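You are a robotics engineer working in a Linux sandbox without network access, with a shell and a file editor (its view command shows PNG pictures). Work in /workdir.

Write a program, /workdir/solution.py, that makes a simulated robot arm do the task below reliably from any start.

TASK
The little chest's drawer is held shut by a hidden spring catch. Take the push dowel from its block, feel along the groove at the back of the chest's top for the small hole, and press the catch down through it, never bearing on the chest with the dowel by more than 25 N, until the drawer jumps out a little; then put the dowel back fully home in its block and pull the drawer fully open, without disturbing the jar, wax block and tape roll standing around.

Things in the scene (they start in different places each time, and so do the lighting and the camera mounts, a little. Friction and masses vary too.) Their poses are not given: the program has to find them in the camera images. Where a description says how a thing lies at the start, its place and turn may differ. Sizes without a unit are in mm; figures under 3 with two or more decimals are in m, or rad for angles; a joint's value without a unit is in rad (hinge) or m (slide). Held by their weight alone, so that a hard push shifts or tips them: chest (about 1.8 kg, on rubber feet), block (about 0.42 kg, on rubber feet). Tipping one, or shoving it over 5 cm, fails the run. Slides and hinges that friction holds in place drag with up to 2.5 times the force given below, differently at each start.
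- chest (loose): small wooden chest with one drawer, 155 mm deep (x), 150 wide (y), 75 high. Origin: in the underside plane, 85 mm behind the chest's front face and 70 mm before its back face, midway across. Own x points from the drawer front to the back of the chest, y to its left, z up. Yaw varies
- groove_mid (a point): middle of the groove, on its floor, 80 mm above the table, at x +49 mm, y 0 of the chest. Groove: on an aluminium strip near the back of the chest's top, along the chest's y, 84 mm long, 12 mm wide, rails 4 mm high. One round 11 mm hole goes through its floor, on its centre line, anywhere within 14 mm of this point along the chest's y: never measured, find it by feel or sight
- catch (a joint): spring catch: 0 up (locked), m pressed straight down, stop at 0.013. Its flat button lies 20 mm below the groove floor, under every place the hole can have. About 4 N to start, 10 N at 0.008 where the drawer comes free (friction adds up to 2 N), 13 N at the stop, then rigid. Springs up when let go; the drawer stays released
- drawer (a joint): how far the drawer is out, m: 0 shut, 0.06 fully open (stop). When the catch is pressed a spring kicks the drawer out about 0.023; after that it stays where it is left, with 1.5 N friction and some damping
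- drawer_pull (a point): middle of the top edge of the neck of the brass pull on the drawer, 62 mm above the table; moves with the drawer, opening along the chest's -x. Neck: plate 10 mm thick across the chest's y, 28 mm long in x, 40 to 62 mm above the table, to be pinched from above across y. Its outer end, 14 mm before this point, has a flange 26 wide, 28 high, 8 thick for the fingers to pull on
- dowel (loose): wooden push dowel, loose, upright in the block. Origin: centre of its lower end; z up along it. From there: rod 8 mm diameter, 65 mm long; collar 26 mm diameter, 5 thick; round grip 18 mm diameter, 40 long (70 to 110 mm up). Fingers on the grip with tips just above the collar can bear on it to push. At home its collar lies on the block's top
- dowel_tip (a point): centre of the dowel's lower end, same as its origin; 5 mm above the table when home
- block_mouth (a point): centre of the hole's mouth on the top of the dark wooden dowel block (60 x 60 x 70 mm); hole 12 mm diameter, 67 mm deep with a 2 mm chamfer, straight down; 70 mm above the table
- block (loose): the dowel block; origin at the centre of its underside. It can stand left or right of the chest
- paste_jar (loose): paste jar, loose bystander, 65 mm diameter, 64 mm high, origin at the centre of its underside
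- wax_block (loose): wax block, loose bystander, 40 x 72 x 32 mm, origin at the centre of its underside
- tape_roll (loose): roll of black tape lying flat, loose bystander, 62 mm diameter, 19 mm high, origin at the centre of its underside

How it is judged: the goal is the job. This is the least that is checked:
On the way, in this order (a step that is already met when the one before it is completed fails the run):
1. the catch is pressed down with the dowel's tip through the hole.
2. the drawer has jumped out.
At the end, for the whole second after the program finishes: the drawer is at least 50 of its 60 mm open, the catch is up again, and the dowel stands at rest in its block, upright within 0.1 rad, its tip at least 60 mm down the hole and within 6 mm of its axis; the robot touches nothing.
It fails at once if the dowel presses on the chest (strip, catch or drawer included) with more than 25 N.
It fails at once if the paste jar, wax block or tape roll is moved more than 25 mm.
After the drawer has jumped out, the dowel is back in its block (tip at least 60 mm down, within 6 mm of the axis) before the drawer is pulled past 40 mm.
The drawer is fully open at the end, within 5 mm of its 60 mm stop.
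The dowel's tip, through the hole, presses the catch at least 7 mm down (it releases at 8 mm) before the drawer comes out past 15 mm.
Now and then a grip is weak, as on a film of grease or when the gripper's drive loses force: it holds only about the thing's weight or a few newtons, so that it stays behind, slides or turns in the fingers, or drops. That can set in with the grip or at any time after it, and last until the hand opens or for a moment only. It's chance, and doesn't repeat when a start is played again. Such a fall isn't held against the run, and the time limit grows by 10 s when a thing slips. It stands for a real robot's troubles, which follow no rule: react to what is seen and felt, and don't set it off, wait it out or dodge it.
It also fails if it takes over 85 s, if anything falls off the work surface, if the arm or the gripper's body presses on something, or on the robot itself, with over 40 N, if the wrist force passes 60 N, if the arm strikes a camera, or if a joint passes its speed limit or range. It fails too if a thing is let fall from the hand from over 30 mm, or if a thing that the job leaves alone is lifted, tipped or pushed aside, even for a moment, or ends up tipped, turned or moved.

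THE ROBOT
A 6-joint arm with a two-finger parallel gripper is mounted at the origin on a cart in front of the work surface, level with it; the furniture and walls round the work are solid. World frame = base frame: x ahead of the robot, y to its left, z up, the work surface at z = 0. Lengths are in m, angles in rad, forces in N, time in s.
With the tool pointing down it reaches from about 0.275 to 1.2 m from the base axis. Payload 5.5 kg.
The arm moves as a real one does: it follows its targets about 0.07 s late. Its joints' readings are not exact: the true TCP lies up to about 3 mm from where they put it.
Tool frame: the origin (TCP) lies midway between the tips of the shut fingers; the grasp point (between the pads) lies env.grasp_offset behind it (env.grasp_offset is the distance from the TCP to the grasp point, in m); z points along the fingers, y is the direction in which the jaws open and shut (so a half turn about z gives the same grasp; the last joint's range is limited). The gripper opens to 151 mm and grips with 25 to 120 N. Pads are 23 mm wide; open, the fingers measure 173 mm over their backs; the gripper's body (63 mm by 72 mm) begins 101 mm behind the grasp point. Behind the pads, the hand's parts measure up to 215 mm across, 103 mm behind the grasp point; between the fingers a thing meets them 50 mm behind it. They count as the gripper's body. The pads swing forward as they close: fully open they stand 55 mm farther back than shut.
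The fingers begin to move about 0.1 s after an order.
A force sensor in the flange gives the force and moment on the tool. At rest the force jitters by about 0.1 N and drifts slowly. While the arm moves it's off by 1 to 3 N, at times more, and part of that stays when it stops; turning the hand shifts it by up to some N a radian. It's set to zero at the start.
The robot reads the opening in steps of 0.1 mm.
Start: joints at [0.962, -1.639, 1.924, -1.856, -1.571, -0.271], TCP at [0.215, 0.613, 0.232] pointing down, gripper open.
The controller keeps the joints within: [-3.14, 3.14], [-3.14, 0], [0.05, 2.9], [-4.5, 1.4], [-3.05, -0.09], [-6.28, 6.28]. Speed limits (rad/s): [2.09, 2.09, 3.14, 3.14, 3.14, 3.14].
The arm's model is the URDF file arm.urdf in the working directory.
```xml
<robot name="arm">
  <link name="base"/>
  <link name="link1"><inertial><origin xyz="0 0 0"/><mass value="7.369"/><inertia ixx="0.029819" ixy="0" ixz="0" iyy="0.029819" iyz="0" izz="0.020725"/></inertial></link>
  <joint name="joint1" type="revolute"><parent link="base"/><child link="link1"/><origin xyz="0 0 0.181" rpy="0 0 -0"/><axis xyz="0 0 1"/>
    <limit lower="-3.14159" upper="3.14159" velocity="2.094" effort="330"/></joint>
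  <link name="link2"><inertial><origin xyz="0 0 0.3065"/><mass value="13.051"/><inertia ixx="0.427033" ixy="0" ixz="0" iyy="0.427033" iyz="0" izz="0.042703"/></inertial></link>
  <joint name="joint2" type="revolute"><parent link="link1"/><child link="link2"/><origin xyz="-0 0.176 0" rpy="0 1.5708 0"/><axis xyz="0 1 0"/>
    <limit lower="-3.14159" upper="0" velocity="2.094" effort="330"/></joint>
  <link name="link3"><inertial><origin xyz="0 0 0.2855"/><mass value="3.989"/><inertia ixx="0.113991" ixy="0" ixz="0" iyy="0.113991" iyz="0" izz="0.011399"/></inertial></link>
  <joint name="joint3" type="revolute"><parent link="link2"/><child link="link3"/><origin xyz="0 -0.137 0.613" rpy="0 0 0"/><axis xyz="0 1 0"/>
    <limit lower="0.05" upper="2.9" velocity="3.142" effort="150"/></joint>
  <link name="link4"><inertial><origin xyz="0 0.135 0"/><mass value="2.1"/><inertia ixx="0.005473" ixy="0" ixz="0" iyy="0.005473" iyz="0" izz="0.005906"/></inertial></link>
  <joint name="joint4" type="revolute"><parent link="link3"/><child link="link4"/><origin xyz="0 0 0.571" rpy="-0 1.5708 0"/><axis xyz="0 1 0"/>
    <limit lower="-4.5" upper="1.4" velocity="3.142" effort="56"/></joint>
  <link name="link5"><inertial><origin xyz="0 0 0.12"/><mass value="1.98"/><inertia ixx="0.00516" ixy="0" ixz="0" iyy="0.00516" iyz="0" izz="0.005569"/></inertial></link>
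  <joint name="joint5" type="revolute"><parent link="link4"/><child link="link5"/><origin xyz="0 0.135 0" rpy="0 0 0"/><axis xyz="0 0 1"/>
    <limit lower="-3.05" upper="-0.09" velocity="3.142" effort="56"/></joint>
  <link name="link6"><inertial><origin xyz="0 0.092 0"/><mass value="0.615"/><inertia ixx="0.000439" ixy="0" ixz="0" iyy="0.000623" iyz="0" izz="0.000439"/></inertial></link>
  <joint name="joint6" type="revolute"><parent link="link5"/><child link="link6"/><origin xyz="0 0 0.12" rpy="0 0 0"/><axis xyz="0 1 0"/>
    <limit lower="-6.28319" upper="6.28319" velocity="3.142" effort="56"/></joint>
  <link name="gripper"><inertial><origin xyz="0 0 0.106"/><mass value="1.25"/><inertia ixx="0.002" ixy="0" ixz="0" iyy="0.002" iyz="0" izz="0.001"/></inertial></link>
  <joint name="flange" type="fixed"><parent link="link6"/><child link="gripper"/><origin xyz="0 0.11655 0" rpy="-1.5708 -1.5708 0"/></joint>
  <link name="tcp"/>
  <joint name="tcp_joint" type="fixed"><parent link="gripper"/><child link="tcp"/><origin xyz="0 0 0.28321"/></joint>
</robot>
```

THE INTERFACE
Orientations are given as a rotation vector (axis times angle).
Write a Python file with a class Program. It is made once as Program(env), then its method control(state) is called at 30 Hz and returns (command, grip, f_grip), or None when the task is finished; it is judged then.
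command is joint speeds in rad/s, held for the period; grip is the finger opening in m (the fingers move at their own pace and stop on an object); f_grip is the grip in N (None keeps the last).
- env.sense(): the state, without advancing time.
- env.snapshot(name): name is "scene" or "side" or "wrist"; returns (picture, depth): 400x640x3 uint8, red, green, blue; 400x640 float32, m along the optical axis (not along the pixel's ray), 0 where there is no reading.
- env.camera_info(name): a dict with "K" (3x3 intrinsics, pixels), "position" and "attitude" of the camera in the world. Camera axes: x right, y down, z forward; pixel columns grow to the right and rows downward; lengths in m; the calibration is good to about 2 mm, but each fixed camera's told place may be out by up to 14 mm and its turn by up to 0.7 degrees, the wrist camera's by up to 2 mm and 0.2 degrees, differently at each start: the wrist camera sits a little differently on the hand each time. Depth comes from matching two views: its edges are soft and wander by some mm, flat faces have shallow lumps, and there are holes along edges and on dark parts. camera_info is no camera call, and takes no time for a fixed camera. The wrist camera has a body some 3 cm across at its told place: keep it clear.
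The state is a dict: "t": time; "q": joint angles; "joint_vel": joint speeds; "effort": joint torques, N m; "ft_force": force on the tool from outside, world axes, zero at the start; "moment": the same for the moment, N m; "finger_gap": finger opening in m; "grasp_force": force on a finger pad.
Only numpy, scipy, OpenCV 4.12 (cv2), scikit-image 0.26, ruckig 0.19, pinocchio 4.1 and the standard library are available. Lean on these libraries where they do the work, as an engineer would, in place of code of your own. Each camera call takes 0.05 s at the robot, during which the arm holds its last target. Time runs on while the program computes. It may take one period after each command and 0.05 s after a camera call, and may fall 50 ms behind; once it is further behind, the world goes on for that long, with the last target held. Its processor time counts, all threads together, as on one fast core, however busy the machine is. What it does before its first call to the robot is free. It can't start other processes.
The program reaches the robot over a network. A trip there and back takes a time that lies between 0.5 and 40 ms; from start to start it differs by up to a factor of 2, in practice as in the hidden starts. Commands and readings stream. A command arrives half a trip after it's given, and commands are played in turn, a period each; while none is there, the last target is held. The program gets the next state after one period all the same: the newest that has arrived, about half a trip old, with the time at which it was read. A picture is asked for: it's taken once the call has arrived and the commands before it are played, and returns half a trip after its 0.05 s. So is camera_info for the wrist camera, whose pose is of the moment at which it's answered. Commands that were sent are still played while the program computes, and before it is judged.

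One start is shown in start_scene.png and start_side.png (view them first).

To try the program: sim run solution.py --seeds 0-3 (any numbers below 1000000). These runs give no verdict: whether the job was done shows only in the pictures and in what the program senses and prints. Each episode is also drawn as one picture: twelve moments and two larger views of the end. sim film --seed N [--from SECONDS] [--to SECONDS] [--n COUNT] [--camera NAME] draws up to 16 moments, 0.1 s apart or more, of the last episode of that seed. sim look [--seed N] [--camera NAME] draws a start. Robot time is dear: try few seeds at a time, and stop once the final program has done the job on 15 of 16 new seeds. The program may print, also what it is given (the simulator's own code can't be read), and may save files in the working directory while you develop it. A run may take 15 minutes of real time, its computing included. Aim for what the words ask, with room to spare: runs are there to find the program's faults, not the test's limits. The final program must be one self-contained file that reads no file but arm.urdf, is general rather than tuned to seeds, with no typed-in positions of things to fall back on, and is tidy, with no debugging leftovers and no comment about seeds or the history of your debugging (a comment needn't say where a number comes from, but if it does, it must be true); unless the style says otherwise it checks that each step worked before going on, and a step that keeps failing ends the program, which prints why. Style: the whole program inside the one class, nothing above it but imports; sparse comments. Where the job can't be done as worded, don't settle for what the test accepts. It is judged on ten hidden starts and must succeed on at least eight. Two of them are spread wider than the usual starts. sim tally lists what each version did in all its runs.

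View /workdir/start_scene.png

View /workdir/start_side.png

```bash
cd /workdir; ls -la; sim --help; cat arm.urdf | head -5; nproc; python -c "import matplotlib; print(matplotlib.__version__)"
```

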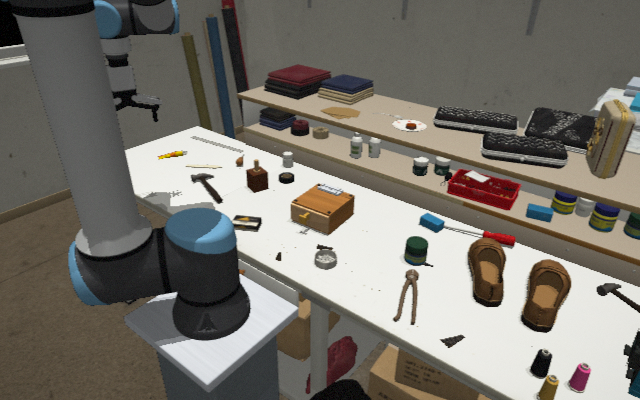

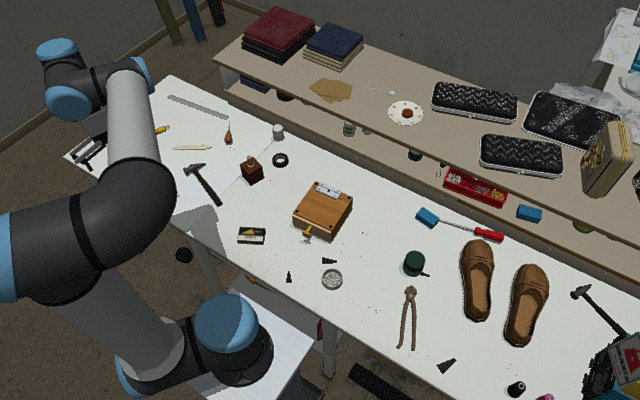

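```text
total 900
drwxr-xr-x  3 agent agent   4096 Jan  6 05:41 .
drwxr-xr-x 23 root  root    4096 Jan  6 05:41 ..
-rw-r--r--  1 agent agent   2863 Jan  1  1970 arm.urdf
drwxr-xr-x  2 agent agent   4096 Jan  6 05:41 pics
-rw-r--r--  1 agent agent 418347 Jan  1  1970 start_scene.png
-rw-r--r--  1 agent agent 482591 Jan  1  1970 start_side.png
usage: sim [-h] {run,look,film,tally} ...

positional arguments:
  {run,look,film,tally}

options:
  -h, --help            show this help message and exit
<robot name="arm">
  <link name="base"/>
  <link name="link1"><inertial><origin xyz="0 0 0"/><mass value="7.369"/><inertia ixx="0.029819" ixy="0" ixz="0" iyy="0.029819" iyz="0" izz="0.020725"/></inertial></link>
  <joint name="joint1" type="revolute"><parent link="base"/><child link="link1"/><origin xyz="0 0 0.181" rpy="0 0 -0"/><axis xyz="0 0 1"/>
    <limit lower="-3.14159" upper="3.14159" velocity="2.094" effort="330"/></joint>
4
Traceback (most recent call last):
  File "<string>", line 1, in <module>
    import matplotlib; print(matplotlib.__version__)
    ^^^^^^^^^^^^^^^^^
ModuleNotFoundError: No module named 'matplotlib'
```

```bash
cd /workdir; for c in run look film tally; do sim $c --help; done; ls pics; for s in 1 2 3 4; do sim look --seed $s --camera side; done; sim look --seed 0 --camera wrist
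```

```text
usage: sim run [-h] [--seeds SEEDS] [--film] program

positional arguments:
  program

options:
  -h, --help     show this help message and exit
  --seeds SEEDS
  --film
usage: sim look [-h] [--seed SEED] [--camera CAMERA]

options:
  -h, --help       show this help message and exit
  --seed SEED
  --camera CAMERA
usage: sim film [-h] [--seed SEED] [--from START] [--to STOP] [--n N]
                [--camera CAMERA]

options:
  -h, --help       show this help message and exit
  --seed SEED
  --from START
  --to STOP
  --n N
  --camera CAMERA
usage: sim tally [-h] [program]

positional arguments:
  program

options:
  -h, --help  show this help message and exit
picture: /workdir/pics/look_1.png
picture: /workdir/pics/look_2.png
picture: /workdir/pics/look_3.png
picture: /workdir/pics/look_4.png
picture: /workdir/pics/look_5.png
```

```bash
cd /workdir; for s in 5 6 7 8; do sim look --seed $s --camera side; done; python -c "
import cv2,numpy as np
I=[cv2.imread(f'pics/look_{i}.png') for i in (1,2,3,4,6,7,8,9)]
print(I[0].shape)
cv2.imwrite('m.png',np.vstack([np.hstack(I[i:i+2]) for i in (0,2,4,6)]))"
```

View /workdir/m.png

View /workdir/pics/look_5.png

```text
picture: /workdir/pics/look_6.png
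picture: /workdir/pics/look_7.png
picture: /workdir/pics/look_8.png
picture: /workdir/pics/look_9.png
(400, 640, 3)
```

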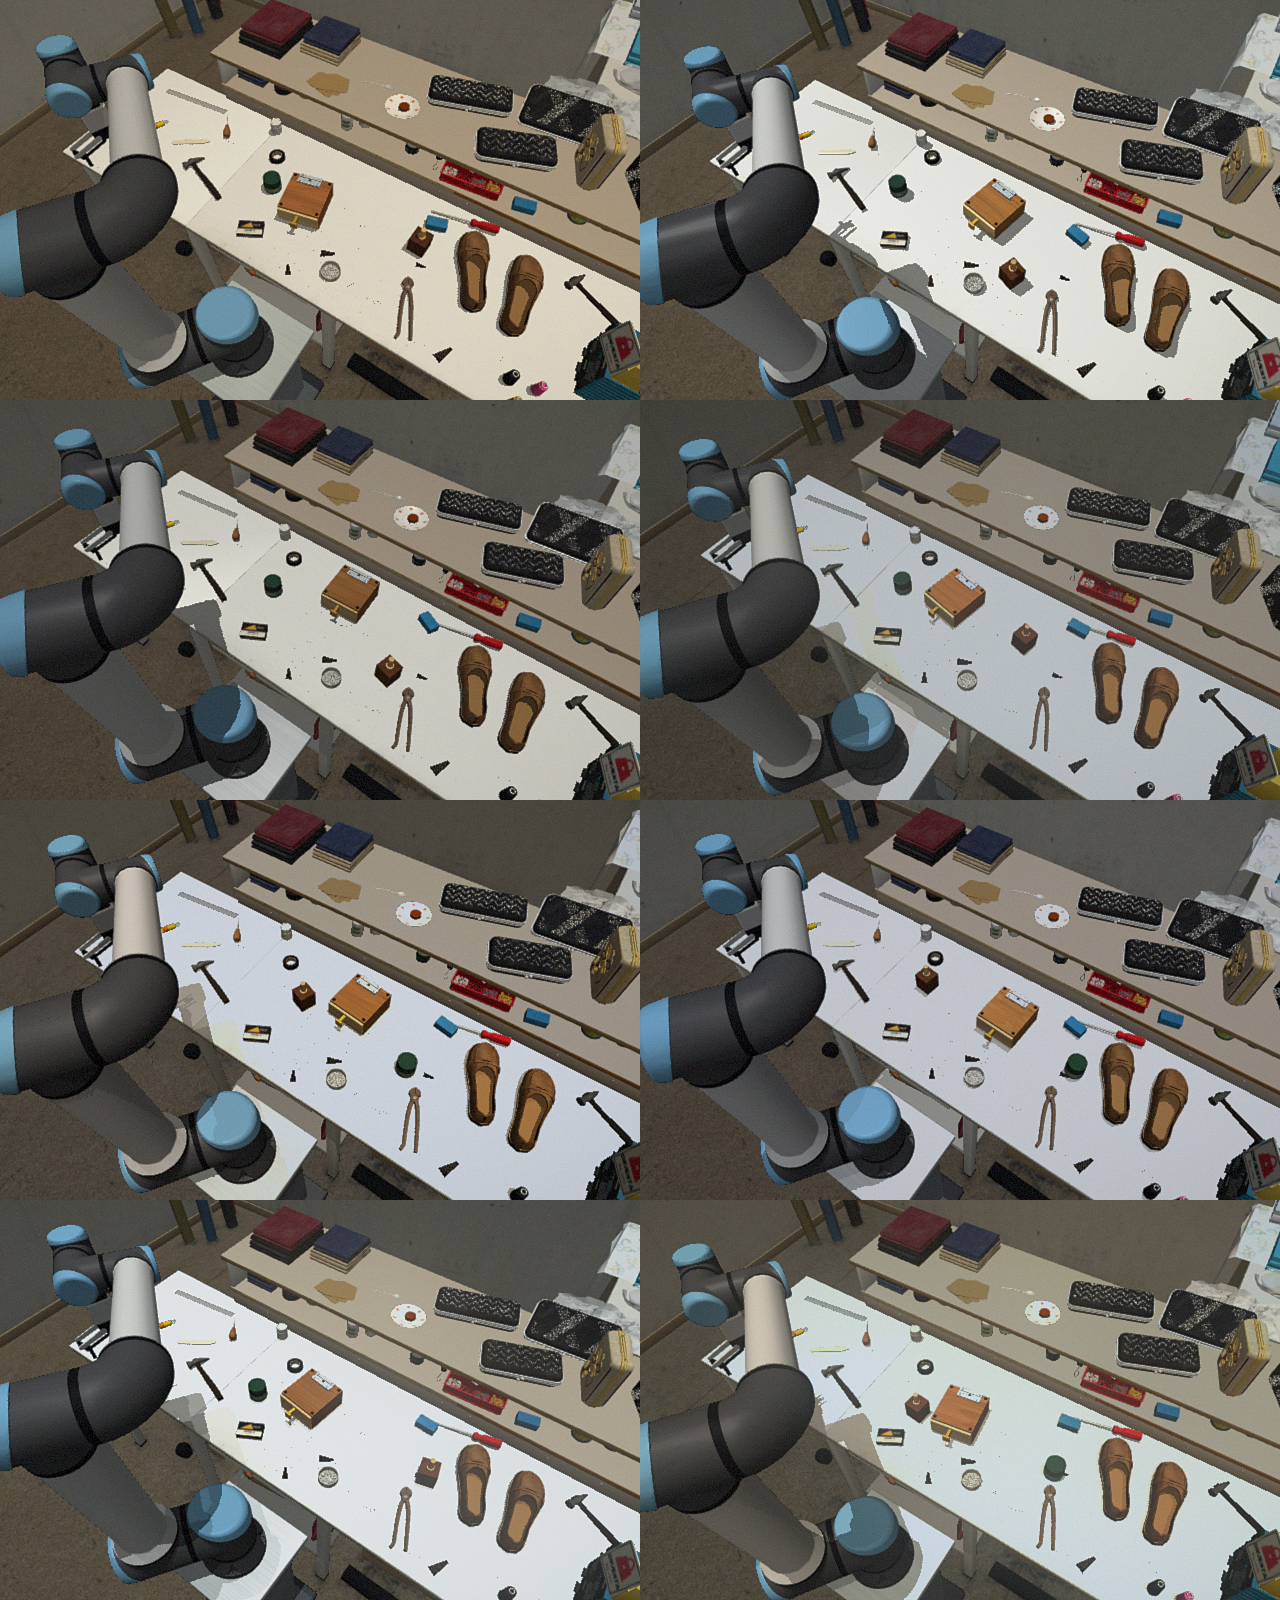

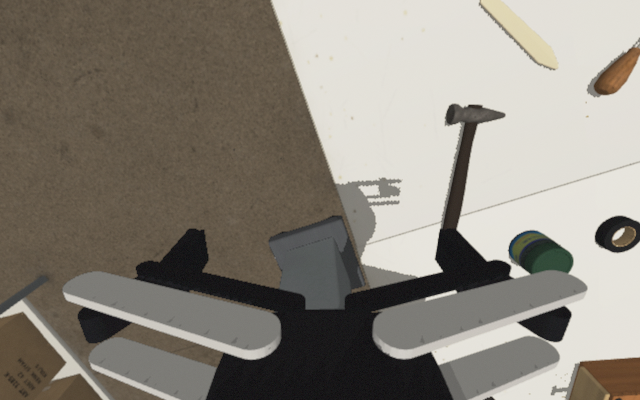

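```bash
cd /workdir; mkdir -p data; cat > probe0.py <<'E'
import numpy as np, pickle, pinocchio as pin, time
class Program:
    def __init__(s, env):
        s.env=env
        m=pin.buildModelFromUrdf('arm.urdf'); d=m.createData()
        st=env.sense(); print(st, env.grasp_offset, [a for a in dir(env) if not a.startswith('_')])
        pin.framesForwardKinematics(m,d,np.array(st['q'])); T=d.oMf[m.getFrameId('tcp')].homogeneous
        print(T)
        o={}
        for n in ('scene','side','wrist'):
            o[n]=(env.snapshot(n),env.camera_info(n)); print(n,o[n][1])
        c=o['wrist'][1]; C=np.eye(4); C[:3,:3]=pin.exp3(np.array(c['attitude'])); C[:3,3]=c['position']
        print(np.linalg.inv(T)@C)
        pickle.dump(o,open(f'data/s{int(time.time()*1000)}.pk','wb'))
    def control(s,st): return None
E
sim run probe0.py --seeds 0; ls data
```

```text
seed 0: ran (1.51 s)
  peaks (forces smoothed over 0.04 s; joint_speed as a share of its limit): {'wrist_N': 0.02, 'joint_speed': 0.0}
  printed:
    {'t': 0.0, 'q': array([ 0.96199854, -1.63870059,  1.9242027 , -1.85629948, -1.57079915,
           -0.27100392]), 'joint_vel': array([ 0.00124653, -0.00072429, -0.00235651, -0.00119695, -0.00195085,
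            0.00012093]), 'effort': array([ 3.20583418e-02, -4.07409237e+01, -4.71572553e+01, -4.56801249e+00,
           -6.21933441e-04,  1.58254767e-02]), 'ft_force': array([0., 0., 0.]), 'moment': array([-4.15993141e-05, -5.85315640e-04,  3.54063518e-04]), 'grasp_force': 0.0, 'finger_gap': 0.15079199999999998} 0.018 ['Unreachable', 'camera_info', 'grasp_offset', 'sense', 'snapshot']
    [[ 3.31402976e-01  9.43489305e-01  2.17154776e-06  2.15428285e-01]
     [ 9.43489304e-01 -3.31402976e-01 -8.00193135e-06  6.13276320e-01]
     [-6.83007926e-06  4.70069595e-06 -1.00000000e+00  2.32008634e-01]
     [ 0.00000000e+00  0.00000000e+00  0.00000000e+00  1.00000000e+00]]
    scene {'K': array([[452.78882022,   0.        , 323.97562465],
           [  0.        , 452.78882022, 196.61111043],
           [  0.        ,   0.        ,   1.        ]]), 'position': array([-0.50731215, -0.7494594 ,  0.83097683]), 'attitude': array([-1.89450835,  0.9834165 , -0.52599885])}
    side {'K': array([[455.89023832,   0.        , 324.47384811],
           [  0.        , 455.89023832, 198.55619666],
           [  0.        ,   0.        ,   1.        ]]), 'position': array([-0.23863837, -0.45165132,  1.33325998]), 'attitude': array([-2.22648761,  1.24788926, -0.38283656])}
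    wrist {'K': array([[292.27452895,   0.        , 317.1030754 ],
           [  0.        , 292.27452895, 194.95572669],
           [  0.        ,   0.        ,   1.        ]]), 'position': array([0.24493312, 0.70563807, 0.45593859]), 'attitude': array([ 2.74409287, -0.46908883, -0.08676833])}
    [[-9.55384331e-04 -9.35301459e-01 -3.53850631e-01  9.69187848e-02]
     [ 9.99999292e-01 -6.42780937e-04 -1.00095825e-03 -2.77041558e-03]
     [ 7.08749270e-04 -3.53851337e-01  9.35301411e-01 -2.23930628e-01]
     [ 0.00000000e+00  0.00000000e+00  0.00000000e+00  1.00000000e+00]]
1 run
s1799214179017.pk
```

```bash
cd /workdir; cat > viz.py <<'E'
import numpy as np, cv2, pickle, glob
from scipy.spatial.transform import Rotation as R
def cloud(dep,c):
    K=c['K']; v,u=np.mgrid[:dep.shape[0],:dep.shape[1]]
    P=np.stack([(u-K[0,2])/K[0,0]*dep,(v-K[1,2])/K[1,1]*dep,dep],-1)
    return P@R.from_rotvec(c['attitude']).as_matrix().T+c['position']
def hcol(z,ok,lo=-.01,hi=.13):
    h=cv2.applyColorMap(np.clip((z-lo)/(hi-lo)*255,0,255).astype(np.uint8),cv2.COLORMAP_TURBO); h[~ok]=0; return h
E
python -c "
from viz import *
o=pickle.load(open(glob.glob('data/*.pk')[0],'rb'))
rows=[]
for n in ('scene','side'):
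    (im,d),c=o[n]; P=cloud(d,c); ok=d>0
    res=.002; H=np.full((500,800),-1.); C=np.zeros((500,800,3),np.uint8)
    p=P[ok]; col=im[ok][:,::-1]; i=((1.2-p[:,0])/res).astype(int); j=((.8-p[:,1])/res).astype(int)
    k=(i>=0)&(i<500)&(j>=0)&(j<800)&(p[:,2]<.6); od=np.argsort(p[k,2]); H[i[k][od],j[k][od]]=p[k,2][od]; C[i[k][od],j[k][od]]=col[k][od]
    H=cv2.dilate(H,np.ones((2,2)))
    rows.append(np.hstack([cv2.dilate(C,np.ones((2,2))),hcol(H,H>-1,-.02,.3)]))
cv2.imwrite('m.png',np.vstack(rows))
rows=[]
for n in ('scene','side','wrist'):
    (im,d),c=o[n]; P=cloud(d,c); rows.append(np.hstack([im[...,::-1],hcol(P[...,2],d>0)]))
cv2.imwrite('m2.png',np.vstack(rows))
"
```

View /workdir/m.png

View /workdir/m2.png

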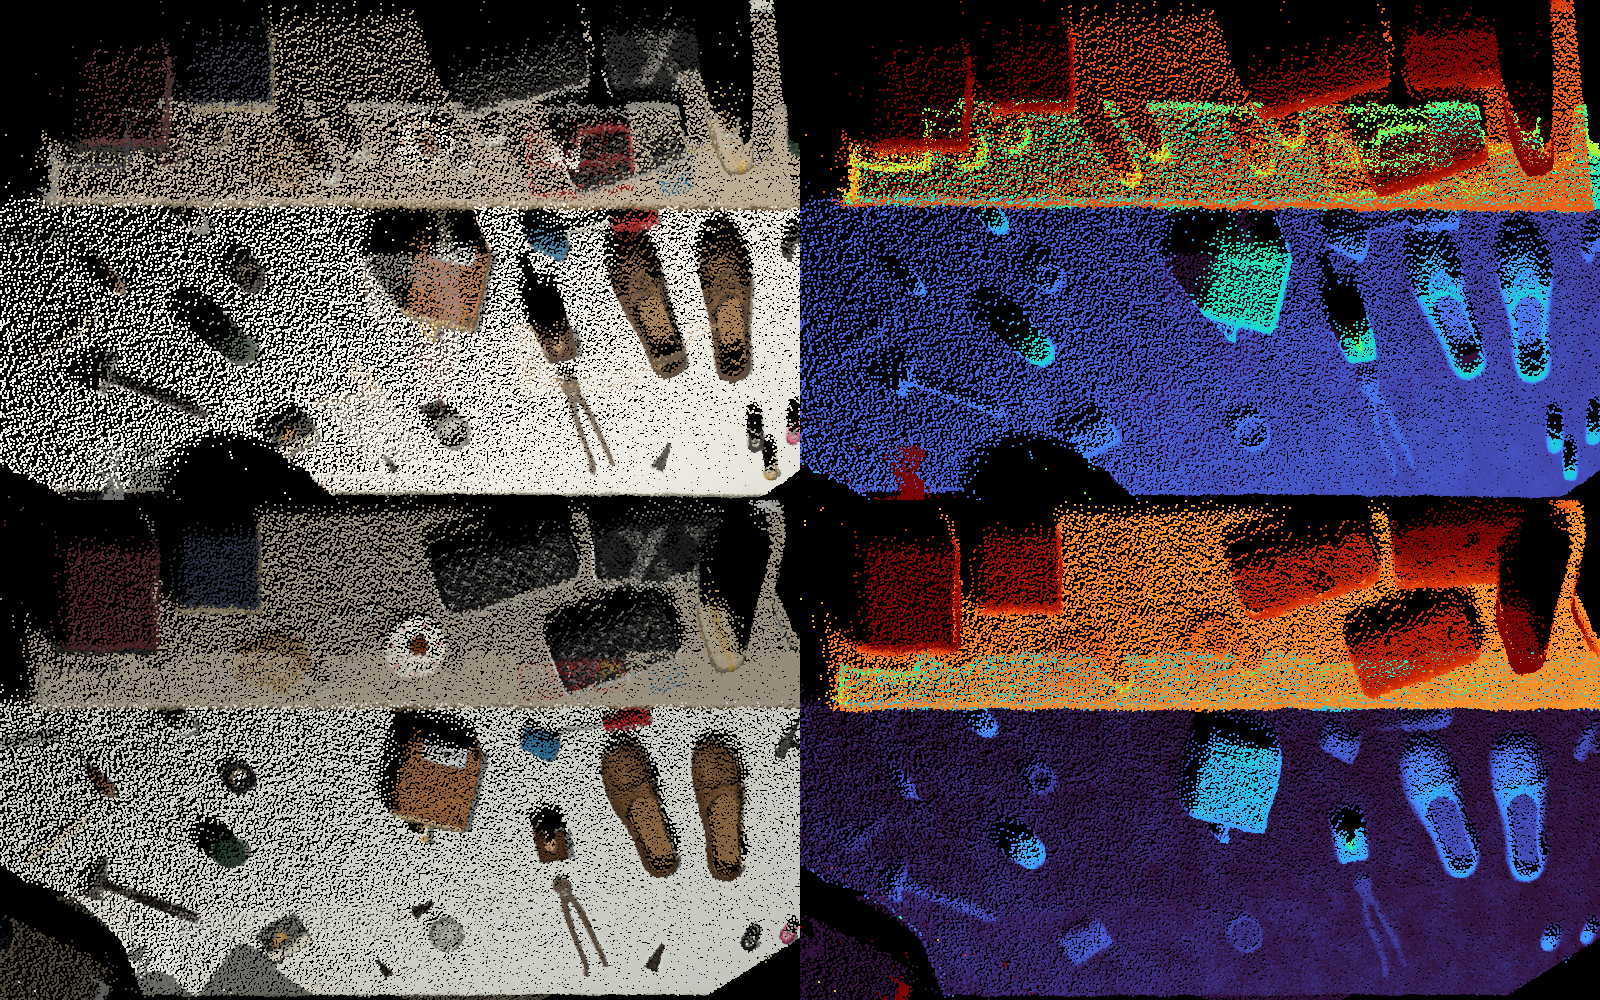

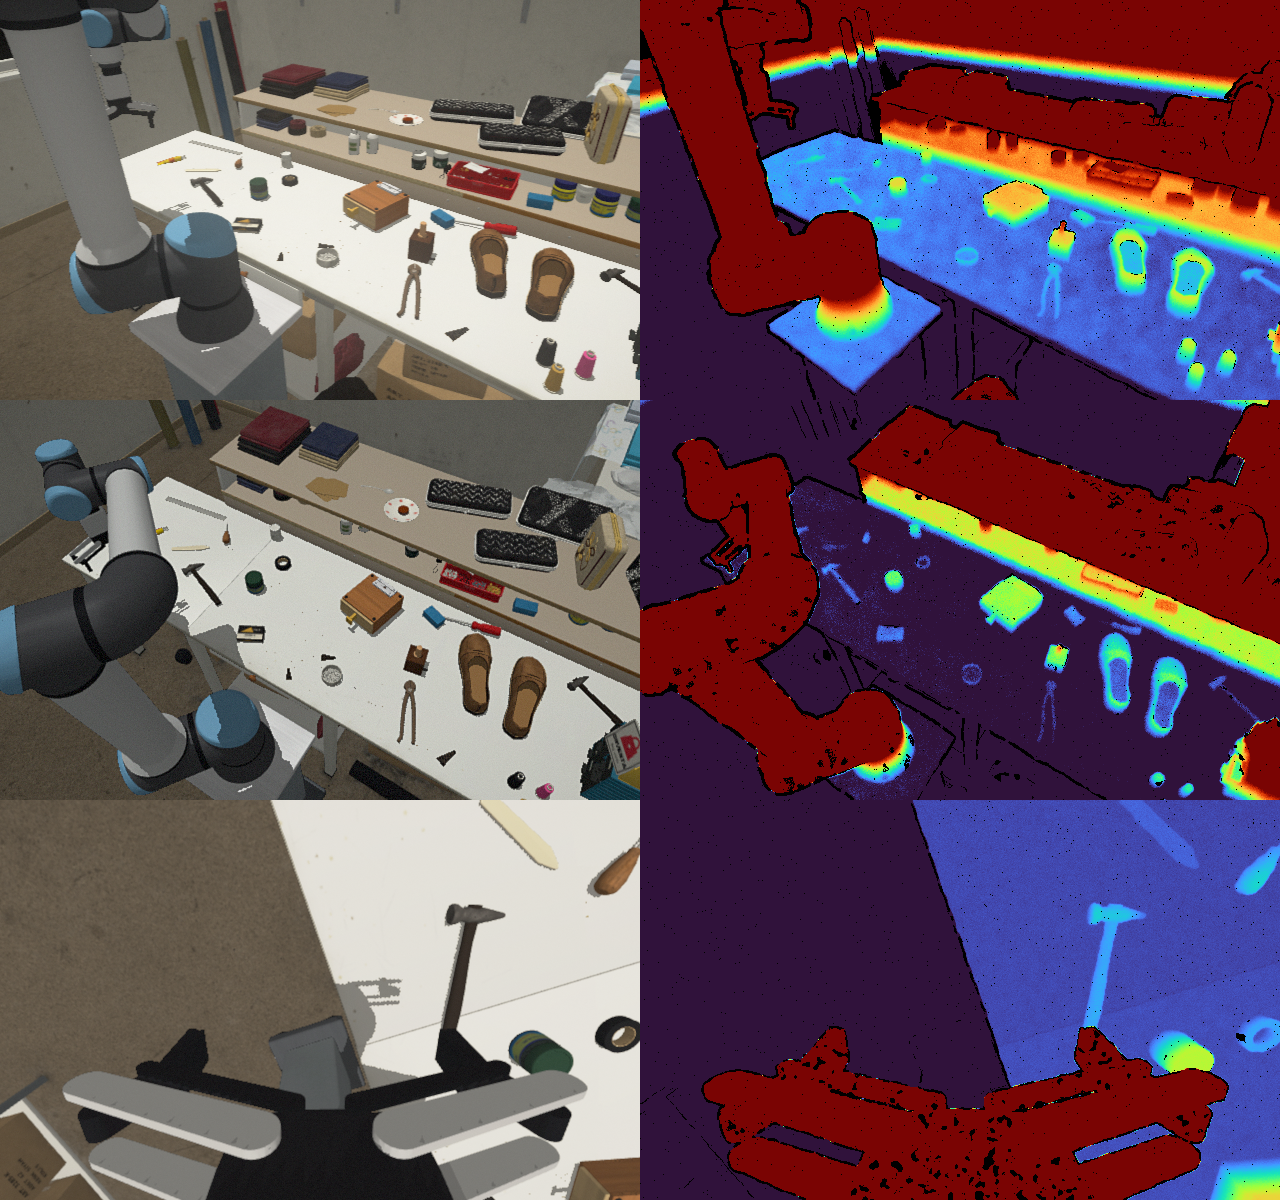

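```bash
cd /workdir; cat > probe1.py <<'E'
import numpy as np, pickle, pinocchio as pin, time, cv2
from scipy import ndimage
class Program:
    DT=1/30
    def __init__(s, env):
        s.env=env
        s.m=pin.buildModelFromUrdf('arm.urdf'); s.d=s.m.createData(); s.f=s.m.getFrameId('tcp')
        s.st=env.sense(); s.q=np.array(s.st['q']); s.T=s.fk(s.q); s.grip=.04; s.log=[]; s.shots=[]
        s.g=s.run()
    def fk(s,q):
        pin.framesForwardKinematics(s.m,s.d,q); return s.d.oMf[s.f].copy()
    def control(s,st):
        s.st=st
        try: next(s.g)
        except StopIteration:
            pickle.dump((s.shots,s.log),open(f'data/p{int(time.time()*1000)}.pk','wb')); return None
        q=s.q.copy()
        for _ in range(3):
            T=s.fk(q); J=pin.computeFrameJacobian(s.m,s.d,q,s.f,pin.LOCAL_WORLD_ALIGNED)
            q+=np.linalg.solve(J,np.r_[s.T.translation-T.translation,pin.log3(s.T.rotation@T.rotation.T)])
        v=(q-s.q)/s.DT; s.q=q
        s.log.append((dict(st),q.copy()))
        return v,s.grip,40
    def R(s,yaw): return pin.rpy.rpyToMatrix(np.pi,0,yaw+np.pi)
    def move(s,p,R,dur):
        p0=s.T.translation.copy();R0=s.T.rotation.copy();w=pin.log3(R@R0.T);n=int(dur*30)
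        for i in range(1,n+1):
            u=i/n;u=u**3*(10-15*u+6*u*u)
            s.T=pin.SE3(pin.exp3(w*u)@R0,p0+(np.array(p)-p0)*u); yield
        for i in range(10): yield
    def shot(s,n):
        im,d=s.env.snapshot(n);c=s.env.camera_info(n); s.shots.append((n,im,d,c,dict(s.st)))
        if n=='wrist':
            C=pin.SE3(pin.exp3(np.array(c['attitude'])),np.array(c['position'])); X=s.fk(s.st['q']).inverse()*C
            print(round(s.st['t'],2),(X.translation*1e3).round(2),pin.log3(X.rotation).round(4),((s.q-s.st['q'])*1e3).round(2),s.st['ft_force'].round(2))
        K=c['K']; v,u=np.mgrid[:400,:640]
        P=np.stack([(u-K[0,2])/K[0,0]*d,(v-K[1,2])/K[1,1]*d,d],-1)@pin.exp3(np.array(c['attitude'])).T+c['position']
        return im,P,d>0
    def blobs(s,P,ok,lo,hi):
        t=ok&(abs(P[...,2])<.03)&(P[...,0]>.25)&(P[...,0]<.75); z=P[...,2]-np.median(P[t][:,2])
        m=ok&(z>lo)&(z<hi)&(P[...,0]>.3)&(P[...,0]<.77)&(abs(P[...,1])<.45)
        L,n=ndimage.label(m); return sorted([P[L==i+1] for i in range(n)],key=lambda a:-len(a))
    def run(s):
        s.shot('scene'); im,P,ok=s.shot('side')
        b=s.blobs(P,ok,.06,.095)[0]; c=np.median(b,0); print('chest',c)
        yield from s.move([.55,c[1],.33],s.R(0),3)
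        im,P,ok=s.shot('wrist')
        b=s.blobs(P,ok,.1,.125)[0]; k=np.median(b,0); print('knob',k)
        b=s.blobs(P,ok,.068,.09)[0]; (cx,cy),wh,a=cv2.minAreaRect(b[:,:2].astype(np.float32)*1000); a=np.radians((a+45)%90-45); print(cx,cy,wh,a)
        c=np.array([cx,cy,0])/1e3; ex=np.array([np.cos(a),np.sin(a),0])
        for dx,z in ((.06,.22),(.085,.13),(.045,.16),(-.08,.13)):
            yield from s.move(c+ex*dx+[0,0,z],s.R(a),1.2); s.shot('wrist')
        yield from s.move([k[0],k[1],.2],s.R(a),1.5); s.shot('wrist')
        yield from s.move([k[0],k[1],.135],s.R(a),1); s.shot('wrist')
        s.grip=0
        for i in range(30): yield
        s.shot('wrist')
E
sim run probe1.py --seeds 0-1; ls data
```

```text
seed 0: ran (15.75 s, 0.05 s of it while the program computed)
  peaks (forces smoothed over 0.04 s; joint_speed as a share of its limit): {'wrist_N': 1.39, 'joint_speed': 0.72}
  printed:
    chest [ 0.62390149 -0.07888276  0.05762786]
    3.45 [  96.92   -2.77 -223.93] [-0.2831 -0.2845  1.5529] [-0. -0.  0.  0.  0. -0.] [-7.21 -6.76 -0.64]
    knob [ 0.51552222 -0.30648905  0.11652382]
    639.9541625976562 -81.16134643554688 (150.63099670410156, 168.37371826171875) -0.2406653403366076
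    5.12 [  96.92   -2.77 -223.93] [-0.2831 -0.2845  1.5529] [-0.   -0.01  0.01  0.   -0.   -0.  ] [-8.11 -5.54 -0.22]
    6.72 [  96.92   -2.77 -223.93] [-0.2831 -0.2845  1.5529] [-0.   -0.01  0.    0.    0.   -0.  ] [-7.44 -5.44  0.3 ]
    8.34 [  96.92   -2.77 -223.93] [-0.2831 -0.2845  1.5529] [-0.  0.  0.  0.  0. -0.] [-7.3  -5.35 -0.03]
    9.96 [  96.92   -2.77 -223.93] [-0.2831 -0.2845  1.5529] [-0.    0.01  0.    0.    0.   -0.01] [-7.39 -6.19  0.12]
    11.87 [  96.92   -2.77 -223.93] [-0.2831 -0.2845  1.5529] [ 0. -0.  0.  0. -0. -0.] [-7.61 -5.21 -0.17]
    13.28 [  96.92   -2.77 -223.93] [-0.2831 -0.2845  1.5529] [-0.   -0.01  0.    0.   -0.   -0.01] [-7.54 -5.98  0.39]
    14.36 [  96.92   -2.77 -223.93] [-0.2831 -0.2845  1.5529] [-0.  0.  0.  0.  0. -0.] [-7.61 -5.89  0.19]
seed 1: ran (15.68 s)
  peaks (forces smoothed over 0.04 s; joint_speed as a share of its limit): {'wrist_N': 2.04, 'joint_speed': 0.62}
  printed:
    chest [0.50631295 0.09537098 0.06734161]
    3.46 [  96.92   -2.77 -223.93] [-0.2831 -0.2845  1.5529] [ 0. -0. -0. -0.  0. -0.] [-0.3   7.44  0.16]
    knob [ 0.57618272 -0.29771238  0.1146952 ]
    511.3385925292969 110.5084457397461 (165.66775512695312, 150.6901397705078) 0.22815345999552228
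    5.07 [  96.92   -2.77 -223.93] [-0.2831 -0.2845  1.5529] [-0. -0.  0.  0.  0.  0.] [-1.    7.38  0.59]
    6.67 [  96.92   -2.77 -223.93] [-0.2831 -0.2845  1.5529] [-0.  0.  0. -0. -0.  0.] [-1.29  7.68  0.01]
    8.28 [  96.92   -2.77 -223.93] [-0.2831 -0.2845  1.5529] [-0.  0. -0. -0.  0.  0.] [-0.34  7.45 -0.01]
    9.89 [  96.92   -2.77 -223.93] [-0.2831 -0.2845  1.5529] [ 0.01  0.01 -0.   -0.    0.   -0.  ] [-0.26  7.82  0.48]
    11.81 [  96.92   -2.76 -223.93] [-0.2831 -0.2845  1.5529] [ 0.01 -0.01  0.   -0.    0.    0.  ] [-0.89  7.59 -0.25]
    13.22 [  96.92   -2.77 -223.93] [-0.2831 -0.2845  1.5529] [ 0. -0.  0. -0.  0.  0.] [-0.84  7.52  0.1 ]
    14.31 [  96.92   -2.77 -223.93] [-0.2831 -0.2845  1.5529] [-0.  0.  0. -0.  0. -0.] [-0.58  7.73  0.37]
seed 0 drawn, picture: /workdir/pics/film_3_0.png
seed 1 drawn, picture: /workdir/pics/film_3_1.png
2 run
p1799214314249.pk
p1799214316462.pk
s1799214179017.pk
```

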